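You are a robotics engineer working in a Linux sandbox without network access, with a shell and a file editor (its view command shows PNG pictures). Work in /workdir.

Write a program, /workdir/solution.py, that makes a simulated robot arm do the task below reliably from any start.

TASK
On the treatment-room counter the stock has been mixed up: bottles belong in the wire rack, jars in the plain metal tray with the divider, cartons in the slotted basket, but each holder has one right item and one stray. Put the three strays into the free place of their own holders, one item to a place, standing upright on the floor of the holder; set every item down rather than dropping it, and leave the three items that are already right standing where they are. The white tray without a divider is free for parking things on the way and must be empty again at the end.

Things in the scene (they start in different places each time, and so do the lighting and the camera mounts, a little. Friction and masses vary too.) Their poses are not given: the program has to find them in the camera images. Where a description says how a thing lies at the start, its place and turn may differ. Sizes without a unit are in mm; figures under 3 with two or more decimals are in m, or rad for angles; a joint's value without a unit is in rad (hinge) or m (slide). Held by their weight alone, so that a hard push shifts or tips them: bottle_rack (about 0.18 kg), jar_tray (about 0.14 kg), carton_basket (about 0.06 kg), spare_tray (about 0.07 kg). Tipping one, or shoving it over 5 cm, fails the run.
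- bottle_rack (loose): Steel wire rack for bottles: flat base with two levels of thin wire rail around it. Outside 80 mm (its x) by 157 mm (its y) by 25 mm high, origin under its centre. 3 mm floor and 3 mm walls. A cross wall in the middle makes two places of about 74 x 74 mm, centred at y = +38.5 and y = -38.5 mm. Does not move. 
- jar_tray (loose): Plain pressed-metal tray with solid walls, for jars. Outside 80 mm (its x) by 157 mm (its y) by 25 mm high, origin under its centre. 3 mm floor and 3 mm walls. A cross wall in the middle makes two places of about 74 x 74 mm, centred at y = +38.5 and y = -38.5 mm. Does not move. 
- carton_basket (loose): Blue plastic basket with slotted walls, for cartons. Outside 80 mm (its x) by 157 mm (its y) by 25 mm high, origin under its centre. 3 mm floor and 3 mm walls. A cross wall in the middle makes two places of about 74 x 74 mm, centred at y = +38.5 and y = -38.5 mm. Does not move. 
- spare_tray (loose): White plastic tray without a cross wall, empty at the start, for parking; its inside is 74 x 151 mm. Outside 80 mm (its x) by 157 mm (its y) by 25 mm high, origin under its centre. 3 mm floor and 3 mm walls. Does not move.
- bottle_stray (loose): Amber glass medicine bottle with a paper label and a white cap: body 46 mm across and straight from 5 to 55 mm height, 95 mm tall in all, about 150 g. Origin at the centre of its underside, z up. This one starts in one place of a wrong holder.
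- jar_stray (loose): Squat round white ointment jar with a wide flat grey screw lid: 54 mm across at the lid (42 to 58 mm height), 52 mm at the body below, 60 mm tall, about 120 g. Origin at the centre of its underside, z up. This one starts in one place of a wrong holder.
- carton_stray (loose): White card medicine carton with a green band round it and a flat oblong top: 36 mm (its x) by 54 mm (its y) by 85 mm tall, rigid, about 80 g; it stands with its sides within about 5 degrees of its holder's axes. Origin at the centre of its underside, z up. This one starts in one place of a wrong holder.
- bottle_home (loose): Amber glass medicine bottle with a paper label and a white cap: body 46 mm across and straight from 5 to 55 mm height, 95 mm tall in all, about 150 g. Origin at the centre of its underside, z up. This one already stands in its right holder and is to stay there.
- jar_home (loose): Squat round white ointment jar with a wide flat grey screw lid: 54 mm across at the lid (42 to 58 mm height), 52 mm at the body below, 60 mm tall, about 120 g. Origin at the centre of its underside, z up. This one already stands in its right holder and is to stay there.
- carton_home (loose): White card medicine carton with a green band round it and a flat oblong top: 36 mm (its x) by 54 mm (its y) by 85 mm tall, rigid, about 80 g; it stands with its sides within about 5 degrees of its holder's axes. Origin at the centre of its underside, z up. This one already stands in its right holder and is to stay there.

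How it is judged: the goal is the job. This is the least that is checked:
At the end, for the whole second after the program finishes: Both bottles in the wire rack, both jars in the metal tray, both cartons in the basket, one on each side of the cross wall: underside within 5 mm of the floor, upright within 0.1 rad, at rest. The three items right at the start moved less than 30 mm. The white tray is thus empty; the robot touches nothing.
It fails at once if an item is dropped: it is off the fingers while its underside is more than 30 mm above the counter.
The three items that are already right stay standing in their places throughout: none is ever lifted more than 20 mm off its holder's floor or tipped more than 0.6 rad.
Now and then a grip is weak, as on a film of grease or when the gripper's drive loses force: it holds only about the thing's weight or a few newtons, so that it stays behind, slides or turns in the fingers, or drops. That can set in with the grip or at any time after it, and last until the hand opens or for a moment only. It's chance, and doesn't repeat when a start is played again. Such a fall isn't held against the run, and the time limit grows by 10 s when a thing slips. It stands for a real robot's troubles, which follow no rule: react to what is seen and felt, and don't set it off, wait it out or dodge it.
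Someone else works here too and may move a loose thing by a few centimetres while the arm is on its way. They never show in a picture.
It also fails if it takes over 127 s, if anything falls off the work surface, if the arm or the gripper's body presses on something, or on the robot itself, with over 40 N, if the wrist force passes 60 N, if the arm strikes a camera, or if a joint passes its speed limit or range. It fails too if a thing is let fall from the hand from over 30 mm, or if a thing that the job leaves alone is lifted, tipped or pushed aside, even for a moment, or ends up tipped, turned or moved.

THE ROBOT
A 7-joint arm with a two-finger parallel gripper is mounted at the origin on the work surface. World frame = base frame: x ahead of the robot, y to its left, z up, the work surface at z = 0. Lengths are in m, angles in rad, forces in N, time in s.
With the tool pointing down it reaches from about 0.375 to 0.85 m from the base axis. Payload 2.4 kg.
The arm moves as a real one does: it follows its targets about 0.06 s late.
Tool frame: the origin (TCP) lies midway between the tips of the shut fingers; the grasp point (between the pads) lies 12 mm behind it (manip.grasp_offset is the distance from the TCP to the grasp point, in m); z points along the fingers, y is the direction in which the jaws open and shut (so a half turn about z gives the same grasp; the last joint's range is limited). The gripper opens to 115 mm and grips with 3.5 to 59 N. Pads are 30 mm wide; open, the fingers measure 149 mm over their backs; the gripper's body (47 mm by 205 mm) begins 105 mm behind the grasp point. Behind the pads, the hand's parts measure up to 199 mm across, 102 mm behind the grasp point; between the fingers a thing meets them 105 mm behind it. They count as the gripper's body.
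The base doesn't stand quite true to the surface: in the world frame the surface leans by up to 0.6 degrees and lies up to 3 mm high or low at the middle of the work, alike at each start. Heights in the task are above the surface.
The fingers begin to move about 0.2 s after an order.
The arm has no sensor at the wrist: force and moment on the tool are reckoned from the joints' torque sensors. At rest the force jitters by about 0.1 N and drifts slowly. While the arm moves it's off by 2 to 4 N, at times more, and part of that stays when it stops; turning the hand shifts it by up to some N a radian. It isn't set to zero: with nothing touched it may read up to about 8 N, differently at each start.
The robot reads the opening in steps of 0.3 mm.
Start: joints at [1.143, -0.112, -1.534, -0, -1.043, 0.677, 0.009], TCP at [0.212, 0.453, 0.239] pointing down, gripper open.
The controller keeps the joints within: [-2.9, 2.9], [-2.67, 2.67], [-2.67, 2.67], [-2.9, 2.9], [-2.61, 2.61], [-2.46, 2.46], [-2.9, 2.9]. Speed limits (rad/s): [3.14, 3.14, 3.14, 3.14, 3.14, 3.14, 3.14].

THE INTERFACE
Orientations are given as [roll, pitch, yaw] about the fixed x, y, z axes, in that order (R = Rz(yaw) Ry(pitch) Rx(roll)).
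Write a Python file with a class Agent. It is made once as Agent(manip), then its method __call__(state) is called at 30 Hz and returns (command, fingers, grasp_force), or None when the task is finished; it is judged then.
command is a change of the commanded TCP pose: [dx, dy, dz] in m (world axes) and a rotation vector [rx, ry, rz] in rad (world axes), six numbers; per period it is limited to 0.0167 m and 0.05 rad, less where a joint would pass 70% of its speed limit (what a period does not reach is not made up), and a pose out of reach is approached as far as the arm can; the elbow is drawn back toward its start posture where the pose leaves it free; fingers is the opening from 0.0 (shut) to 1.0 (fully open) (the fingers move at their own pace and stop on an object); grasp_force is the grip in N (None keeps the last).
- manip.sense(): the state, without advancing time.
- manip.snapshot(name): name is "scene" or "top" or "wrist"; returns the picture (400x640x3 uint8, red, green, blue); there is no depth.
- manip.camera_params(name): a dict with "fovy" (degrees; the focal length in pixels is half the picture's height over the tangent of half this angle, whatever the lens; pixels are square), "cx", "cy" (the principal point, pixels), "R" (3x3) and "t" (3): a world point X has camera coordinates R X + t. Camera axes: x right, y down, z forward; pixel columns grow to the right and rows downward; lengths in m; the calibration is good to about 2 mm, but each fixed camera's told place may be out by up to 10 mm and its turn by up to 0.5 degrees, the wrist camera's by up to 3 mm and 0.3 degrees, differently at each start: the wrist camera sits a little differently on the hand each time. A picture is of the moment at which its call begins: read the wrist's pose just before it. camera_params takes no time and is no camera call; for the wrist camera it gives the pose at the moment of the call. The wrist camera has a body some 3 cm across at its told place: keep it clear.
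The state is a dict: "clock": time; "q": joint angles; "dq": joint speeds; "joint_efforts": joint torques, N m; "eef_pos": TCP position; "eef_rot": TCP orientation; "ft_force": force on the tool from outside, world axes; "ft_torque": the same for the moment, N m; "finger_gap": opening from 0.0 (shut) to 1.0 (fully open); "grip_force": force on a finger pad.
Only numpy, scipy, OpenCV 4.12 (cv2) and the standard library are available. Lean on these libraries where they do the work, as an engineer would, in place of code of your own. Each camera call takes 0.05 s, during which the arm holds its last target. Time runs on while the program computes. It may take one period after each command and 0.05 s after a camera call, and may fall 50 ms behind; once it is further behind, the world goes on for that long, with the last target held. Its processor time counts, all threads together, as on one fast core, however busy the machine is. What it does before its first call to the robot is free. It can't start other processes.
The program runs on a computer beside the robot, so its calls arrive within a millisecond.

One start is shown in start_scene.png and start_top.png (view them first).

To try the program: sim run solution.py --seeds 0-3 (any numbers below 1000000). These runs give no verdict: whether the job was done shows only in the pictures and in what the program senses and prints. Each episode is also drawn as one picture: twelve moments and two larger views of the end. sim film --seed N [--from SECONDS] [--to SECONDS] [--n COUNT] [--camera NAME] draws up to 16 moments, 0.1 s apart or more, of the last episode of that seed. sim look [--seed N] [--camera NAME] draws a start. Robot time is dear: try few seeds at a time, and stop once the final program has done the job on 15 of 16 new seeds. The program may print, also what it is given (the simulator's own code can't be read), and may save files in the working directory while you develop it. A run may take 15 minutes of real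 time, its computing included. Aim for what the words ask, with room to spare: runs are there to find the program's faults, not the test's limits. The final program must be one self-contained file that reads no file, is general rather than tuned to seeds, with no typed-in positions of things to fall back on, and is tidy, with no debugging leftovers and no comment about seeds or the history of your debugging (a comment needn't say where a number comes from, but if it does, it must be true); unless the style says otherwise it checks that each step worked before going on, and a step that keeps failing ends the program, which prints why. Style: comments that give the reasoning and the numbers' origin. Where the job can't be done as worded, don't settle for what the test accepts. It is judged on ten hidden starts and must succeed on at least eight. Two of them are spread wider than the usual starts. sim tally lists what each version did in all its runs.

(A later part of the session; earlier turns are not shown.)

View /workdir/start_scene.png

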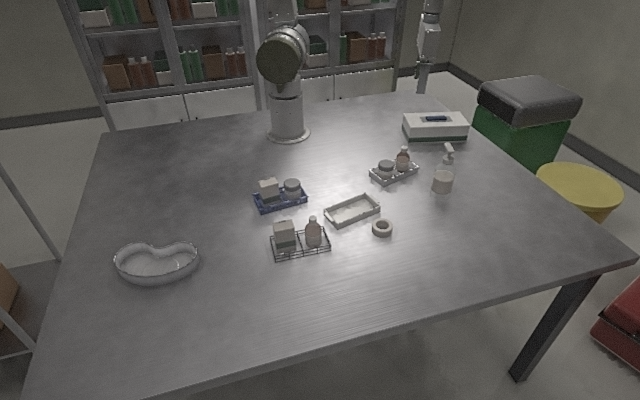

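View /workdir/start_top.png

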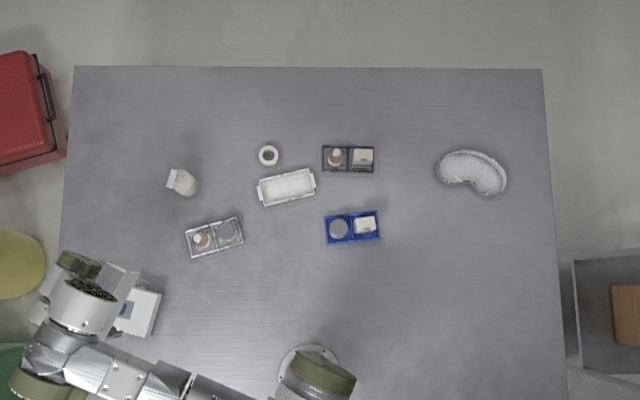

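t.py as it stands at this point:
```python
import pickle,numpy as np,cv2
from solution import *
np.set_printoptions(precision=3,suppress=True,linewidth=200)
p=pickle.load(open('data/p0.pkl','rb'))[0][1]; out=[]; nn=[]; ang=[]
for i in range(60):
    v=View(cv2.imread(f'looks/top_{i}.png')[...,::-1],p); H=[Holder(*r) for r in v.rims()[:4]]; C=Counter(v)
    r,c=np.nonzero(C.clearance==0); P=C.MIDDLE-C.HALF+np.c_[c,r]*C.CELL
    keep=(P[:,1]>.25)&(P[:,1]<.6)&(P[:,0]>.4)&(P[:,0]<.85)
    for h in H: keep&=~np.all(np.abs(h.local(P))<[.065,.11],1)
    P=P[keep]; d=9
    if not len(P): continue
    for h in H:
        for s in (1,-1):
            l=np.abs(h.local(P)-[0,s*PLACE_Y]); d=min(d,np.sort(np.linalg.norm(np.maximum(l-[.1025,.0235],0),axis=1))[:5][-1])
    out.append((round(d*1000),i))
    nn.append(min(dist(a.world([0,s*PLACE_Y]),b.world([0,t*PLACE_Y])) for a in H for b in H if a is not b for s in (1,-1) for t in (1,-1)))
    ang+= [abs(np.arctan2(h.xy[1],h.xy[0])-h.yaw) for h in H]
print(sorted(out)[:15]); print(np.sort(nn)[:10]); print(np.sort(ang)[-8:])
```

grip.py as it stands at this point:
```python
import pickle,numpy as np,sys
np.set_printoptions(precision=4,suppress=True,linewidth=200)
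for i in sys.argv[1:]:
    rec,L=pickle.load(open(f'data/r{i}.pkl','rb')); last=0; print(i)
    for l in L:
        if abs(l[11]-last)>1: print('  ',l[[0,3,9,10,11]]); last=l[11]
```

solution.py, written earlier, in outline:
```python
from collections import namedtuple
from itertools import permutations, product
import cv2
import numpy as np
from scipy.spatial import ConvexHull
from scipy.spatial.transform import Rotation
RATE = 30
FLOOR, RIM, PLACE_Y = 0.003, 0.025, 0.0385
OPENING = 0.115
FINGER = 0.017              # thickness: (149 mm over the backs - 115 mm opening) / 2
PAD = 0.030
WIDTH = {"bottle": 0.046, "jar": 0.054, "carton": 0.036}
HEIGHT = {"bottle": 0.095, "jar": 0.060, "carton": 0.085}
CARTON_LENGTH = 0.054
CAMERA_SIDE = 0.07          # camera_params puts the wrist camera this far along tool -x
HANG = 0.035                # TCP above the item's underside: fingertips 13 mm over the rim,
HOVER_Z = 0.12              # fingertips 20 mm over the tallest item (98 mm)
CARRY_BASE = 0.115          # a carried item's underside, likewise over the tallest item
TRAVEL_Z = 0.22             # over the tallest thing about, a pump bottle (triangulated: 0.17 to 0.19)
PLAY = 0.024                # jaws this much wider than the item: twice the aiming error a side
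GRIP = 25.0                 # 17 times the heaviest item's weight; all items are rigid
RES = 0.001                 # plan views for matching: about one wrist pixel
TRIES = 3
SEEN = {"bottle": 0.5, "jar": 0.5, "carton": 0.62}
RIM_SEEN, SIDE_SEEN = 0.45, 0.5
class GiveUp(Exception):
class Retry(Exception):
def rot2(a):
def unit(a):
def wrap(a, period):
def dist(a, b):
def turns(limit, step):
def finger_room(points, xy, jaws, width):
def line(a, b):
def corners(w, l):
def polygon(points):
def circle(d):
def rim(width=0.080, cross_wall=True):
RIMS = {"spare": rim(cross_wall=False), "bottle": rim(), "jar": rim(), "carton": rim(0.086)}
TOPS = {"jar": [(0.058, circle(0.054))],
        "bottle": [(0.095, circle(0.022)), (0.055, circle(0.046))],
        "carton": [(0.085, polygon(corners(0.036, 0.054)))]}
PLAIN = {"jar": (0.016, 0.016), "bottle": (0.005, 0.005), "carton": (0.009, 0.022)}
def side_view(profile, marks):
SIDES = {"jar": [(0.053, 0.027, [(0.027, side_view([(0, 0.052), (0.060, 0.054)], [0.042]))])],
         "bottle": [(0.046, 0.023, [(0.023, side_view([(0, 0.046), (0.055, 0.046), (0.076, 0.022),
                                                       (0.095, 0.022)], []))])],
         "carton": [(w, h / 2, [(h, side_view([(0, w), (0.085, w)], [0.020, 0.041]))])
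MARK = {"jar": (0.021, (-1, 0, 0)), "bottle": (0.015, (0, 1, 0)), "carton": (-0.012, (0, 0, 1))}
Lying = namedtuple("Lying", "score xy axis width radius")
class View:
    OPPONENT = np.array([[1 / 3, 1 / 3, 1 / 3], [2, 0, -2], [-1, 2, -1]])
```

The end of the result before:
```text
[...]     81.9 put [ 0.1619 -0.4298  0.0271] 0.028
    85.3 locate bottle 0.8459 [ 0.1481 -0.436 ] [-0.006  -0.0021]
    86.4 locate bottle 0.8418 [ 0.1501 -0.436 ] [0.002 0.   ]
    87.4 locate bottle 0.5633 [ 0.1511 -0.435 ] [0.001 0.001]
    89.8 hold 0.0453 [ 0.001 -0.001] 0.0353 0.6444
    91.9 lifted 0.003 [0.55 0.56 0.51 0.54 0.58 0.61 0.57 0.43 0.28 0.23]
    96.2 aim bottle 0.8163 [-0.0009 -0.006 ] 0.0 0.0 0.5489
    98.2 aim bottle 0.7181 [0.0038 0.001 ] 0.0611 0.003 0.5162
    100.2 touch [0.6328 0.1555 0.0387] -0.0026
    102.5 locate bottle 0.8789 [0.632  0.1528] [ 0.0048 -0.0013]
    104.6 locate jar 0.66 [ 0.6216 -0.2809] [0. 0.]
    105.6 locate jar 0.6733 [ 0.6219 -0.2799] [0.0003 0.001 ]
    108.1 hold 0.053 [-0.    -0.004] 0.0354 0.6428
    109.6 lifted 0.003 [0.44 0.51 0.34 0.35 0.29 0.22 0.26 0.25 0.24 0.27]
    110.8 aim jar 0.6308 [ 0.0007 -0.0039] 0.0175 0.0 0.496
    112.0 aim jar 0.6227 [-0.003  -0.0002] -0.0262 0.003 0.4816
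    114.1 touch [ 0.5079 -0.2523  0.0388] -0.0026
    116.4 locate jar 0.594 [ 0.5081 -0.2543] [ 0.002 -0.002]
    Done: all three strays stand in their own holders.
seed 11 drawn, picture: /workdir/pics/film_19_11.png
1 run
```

```bash
cd /workdir; cat > t.py <<'E'
import pickle,numpy as np,cv2,glob
from solution import *
np.set_printoptions(precision=2,suppress=True,linewidth=200)
HALF={'jar':(.029,.029),'bottle':(.013,.013),'carton':(.02,.029)}
for f in ['data/r76061.pkl','data/r66721.pkl','old/r73905.pkl','old/r2257.pkl']:
    rec,L=pickle.load(open(f,'rb')); ref=None; print(f)
    for n,p,st,im in rec:
        g=st['finger_gap']*.115
        if st['grip_force']<4 or n!='wrist': ref=None; continue
        k='jar' if g>.05 else 'bottle' if g>.04 else 'carton'; v=View(im,p); tcp=st['eef_pos']; yaw=st['eef_rot'][2]+np.pi/2; z=TOPS[k][0][0]
        if ref is None:
            h0=.035; _,xy,_=v.match(TOPS[k],tcp[:2],yaw,.012,base=tcp[2]-h0); off=(xy-tcp[:2])@rot2(yaw)
            ref=v.edges(xy,yaw,tcp[2]-h0+z,HALF[k])
            if k!='carton':
                n_=len(ref)//2; ref=ref*(np.hypot(*np.mgrid[-n_:n_+1,-n_:n_+1])<=n_)[...,None]
            continue
        sc=np.array([np.sum(ref*v.edges(tcp[:2]+rot2(yaw)@off,yaw,tcp[2]-h+z,HALF[k]))/np.sum(ref*ref) for h in h0+np.arange(0,.063,.003)])
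        print(k.ljust(6),round(st['clock'],1),np.argmax(sc)*3,sc[:11],sc[11:].max().round(2))
E
python3 t.py; python3 grip.py 76061 | head -30
```

```text
data/r76061.pkl
jar    14.0 18 [0.28 0.29 0.34 0.39 0.51 0.68 0.72 0.62 0.51 0.45 0.42] 0.41
jar    25.0 0 [0.77 0.6  0.43 0.36 0.34 0.35 0.34 0.33 0.34 0.33 0.33] 0.32
jar    26.8 0 [0.67 0.52 0.4  0.34 0.31 0.32 0.32 0.31 0.29 0.27 0.25] 0.22
jar    28.0 0 [0.68 0.51 0.38 0.34 0.31 0.31 0.3  0.27 0.25 0.25 0.22] 0.2
carton 38.6 0 [0.82 0.59 0.37 0.29 0.23 0.16 0.16 0.15 0.17 0.15 0.15] 0.19
carton 84.3 18 [0.33 0.29 0.32 0.37 0.46 0.57 0.67 0.56 0.45 0.4  0.34] 0.29
carton 95.4 0 [0.82 0.59 0.4  0.32 0.24 0.18 0.15 0.12 0.11 0.13 0.12] 0.12
carton 99.0 0 [0.61 0.48 0.32 0.27 0.2  0.17 0.14 0.12 0.12 0.13 0.14] 0.16
carton 101.0 0 [0.62 0.48 0.33 0.28 0.22 0.18 0.15 0.13 0.13 0.15 0.16] 0.19
bottle 114.0 0 [0.8  0.53 0.39 0.37 0.34 0.32 0.26 0.21 0.2  0.19 0.18] 0.16
bottle 115.8 0 [0.64 0.49 0.37 0.3  0.31 0.31 0.29 0.25 0.23 0.24 0.22] 0.22
bottle 116.6 0 [0.66 0.5  0.34 0.32 0.33 0.31 0.3  0.29 0.26 0.23 0.22] 0.17
bottle 117.9 0 [0.65 0.46 0.32 0.28 0.3  0.3  0.25 0.25 0.22 0.22 0.22] 0.2
jar    131.0 0 [0.79 0.62 0.45 0.38 0.34 0.31 0.27 0.25 0.24 0.23 0.23] 0.21
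jar    132.4 0 [0.55 0.45 0.37 0.35 0.32 0.32 0.29 0.28 0.27 0.27 0.26] 0.24
jar    133.2 0 [0.54 0.45 0.36 0.34 0.31 0.32 0.27 0.28 0.27 0.27 0.25] 0.24
jar    134.4 0 [0.58 0.46 0.37 0.34 0.32 0.32 0.28 0.28 0.26 0.26 0.25] 0.23
data/r66721.pkl
jar    14.4 0 [0.67 0.59 0.47 0.36 0.3  0.26 0.22 0.21 0.18 0.19 0.19] 0.22
jar    17.4 0 [0.39 0.36 0.26 0.22 0.2  0.2  0.18 0.17 0.16 0.14 0.14] 0.17
jar    18.5 0 [0.41 0.33 0.26 0.19 0.19 0.19 0.17 0.15 0.14 0.15 0.13] 0.13
carton 31.4 0 [0.86 0.57 0.42 0.36 0.31 0.25 0.19 0.19 0.17 0.17 0.15] 0.15
carton 32.9 0 [0.86 0.55 0.43 0.37 0.3  0.26 0.21 0.19 0.18 0.19 0.16] 0.15
carton 34.1 0 [0.86 0.58 0.44 0.38 0.31 0.27 0.22 0.19 0.18 0.19 0.16] 0.17
bottle 47.1 0 [ 0.67  0.42  0.27  0.25  0.23  0.17  0.14  0.11  0.07  0.06 -0.  ] 0.13
bottle 91.9 0 [ 0.7   0.45  0.38  0.38  0.34  0.31  0.24  0.16  0.09  0.05 -0.01] 0.11
bottle 96.2 0 [0.34 0.2  0.2  0.19 0.17 0.16 0.17 0.18 0.16 0.15 0.13] 0.17
bottle 98.2 0 [0.32 0.22 0.16 0.17 0.17 0.16 0.17 0.19 0.19 0.2  0.16] 0.16
jar    109.6 0 [0.5  0.36 0.26 0.2  0.17 0.16 0.14 0.13 0.1  0.12 0.09] 0.09
jar    110.8 0 [0.35 0.25 0.16 0.13 0.14 0.13 0.1  0.09 0.1  0.09 0.08] 0.1
jar    112.0 0 [0.34 0.22 0.16 0.11 0.12 0.11 0.09 0.08 0.09 0.08 0.11] 0.12
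old/r73905.pkl
jar    16.7 0 [0.59 0.49 0.35 0.3  0.28 0.24 0.24 0.25 0.26 0.24 0.25] 0.3
jar    20.4 0 [0.53 0.42 0.3  0.24 0.2  0.16 0.15 0.17 0.16 0.16 0.15] 0.18
jar    21.7 0 [0.47 0.41 0.3  0.24 0.2  0.16 0.16 0.16 0.16 0.16 0.14] 0.16
carton 35.1 0 [0.8  0.56 0.39 0.33 0.28 0.22 0.19 0.2  0.2  0.19 0.15] 0.18
carton 36.8 0 [0.8  0.54 0.39 0.34 0.28 0.22 0.19 0.2  0.2  0.2  0.18] 0.21
carton 38.0 0 [0.81 0.58 0.43 0.37 0.31 0.26 0.23 0.22 0.22 0.21 0.19] 0.22
bottle 48.6 0 [0.59 0.39 0.24 0.21 0.19 0.17 0.15 0.09 0.04 0.04 0.02] 0.1
bottle 51.4 0 [0.48 0.37 0.26 0.21 0.22 0.23 0.22 0.17 0.06 0.02 0.01] 0.13
bottle 52.6 0 [0.4  0.37 0.24 0.22 0.18 0.18 0.18 0.16 0.08 0.05 0.04] 0.08
jar    63.8 0 [0.58 0.42 0.3  0.23 0.22 0.2  0.19 0.17 0.15 0.13 0.13] 0.14
jar    65.9 0 [0.38 0.28 0.23 0.2  0.18 0.19 0.19 0.17 0.18 0.15 0.16] 0.17
jar    67.2 0 [0.41 0.3  0.22 0.21 0.2  0.18 0.19 0.18 0.14 0.12 0.13] 0.15
old/r2257.pkl
jar    12.1 0 [0.63 0.49 0.33 0.27 0.24 0.2  0.18 0.17 0.17 0.17 0.16] 0.22
jar    14.0 0 [0.48 0.41 0.28 0.19 0.18 0.16 0.15 0.13 0.13 0.14 0.1 ] 0.14
jar    15.3 0 [0.46 0.37 0.27 0.18 0.16 0.17 0.16 0.14 0.14 0.13 0.09] 0.14
carton 29.1 0 [0.82 0.57 0.41 0.29 0.21 0.2  0.16 0.14 0.15 0.12 0.11] 0.12
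carton 31.4 0 [0.81 0.55 0.39 0.29 0.18 0.18 0.16 0.16 0.15 0.13 0.11] 0.11
carton 32.7 0 [0.84 0.57 0.43 0.31 0.21 0.21 0.19 0.18 0.16 0.13 0.11] 0.11
bottle 43.0 0 [0.55 0.32 0.2  0.19 0.21 0.23 0.19 0.16 0.11 0.11 0.08] 0.15
bottle 44.9 0 [0.46 0.3  0.21 0.18 0.23 0.24 0.23 0.19 0.14 0.08 0.06] 0.13
bottle 46.2 0 [0.44 0.32 0.2  0.18 0.23 0.22 0.21 0.16 0.14 0.11 0.09] 0.13
jar    56.6 0 [0.68 0.47 0.29 0.21 0.18 0.16 0.16 0.16 0.16 0.17 0.14] 0.13
jar    58.7 0 [0.54 0.35 0.23 0.19 0.17 0.16 0.15 0.13 0.13 0.13 0.12] 0.13
jar    60.0 0 [0.61 0.41 0.26 0.19 0.19 0.17 0.19 0.18 0.18 0.16 0.16] 0.15
76061
   [12.7333  0.0386  1.391   0.4605 25.0061]
   [12.95    0.0384  3.2928  0.4605  9.6938]
   [12.9833  0.0383  3.1332  0.4605  8.2663]
   [15.6667  0.032   1.2413  0.4732  0.    ]
   [23.3333  0.0386  1.2336  0.4605 25.0074]
   [30.1     0.0378  2.5413  0.4707  0.    ]
   [36.8917  0.0384  5.2971  0.3121 24.9986]
   [39.2917  0.1499  1.9073  0.3198  0.    ]
   [55.8667  0.0143  3.36    0.7367 24.9984]
   [63.7     0.0132  1.7536  0.747   0.    ]
   [72.0167  0.0141  4.1276  0.3121 24.9948]
   [75.85    0.0318  3.6293  0.3223  0.    ]
   [83.      0.0354  3.4425  0.3121 24.9904]
   [83.5167  0.0376  0.6817  0.3121 18.7047]
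   [83.55    0.0388  0.892   0.3121  8.9547]
   [83.5833  0.0401  1.0611  0.3121  7.481 ]
   [85.9667  0.0286  1.6147  0.3249  0.    ]
   [93.2     0.0358  3.79    0.3121 25.0005]
   [103.2833   0.0393   2.148    0.3223   0.    ]
   [112.3417   0.0384   0.3772   0.3914  24.9966]
   [120.2      0.0373   3.2744   0.4042   0.    ]
   [129.2833   0.0386   0.9764   0.4605  25.0059]
   [136.5833   0.0391   2.175    0.4707   0.    ]
```

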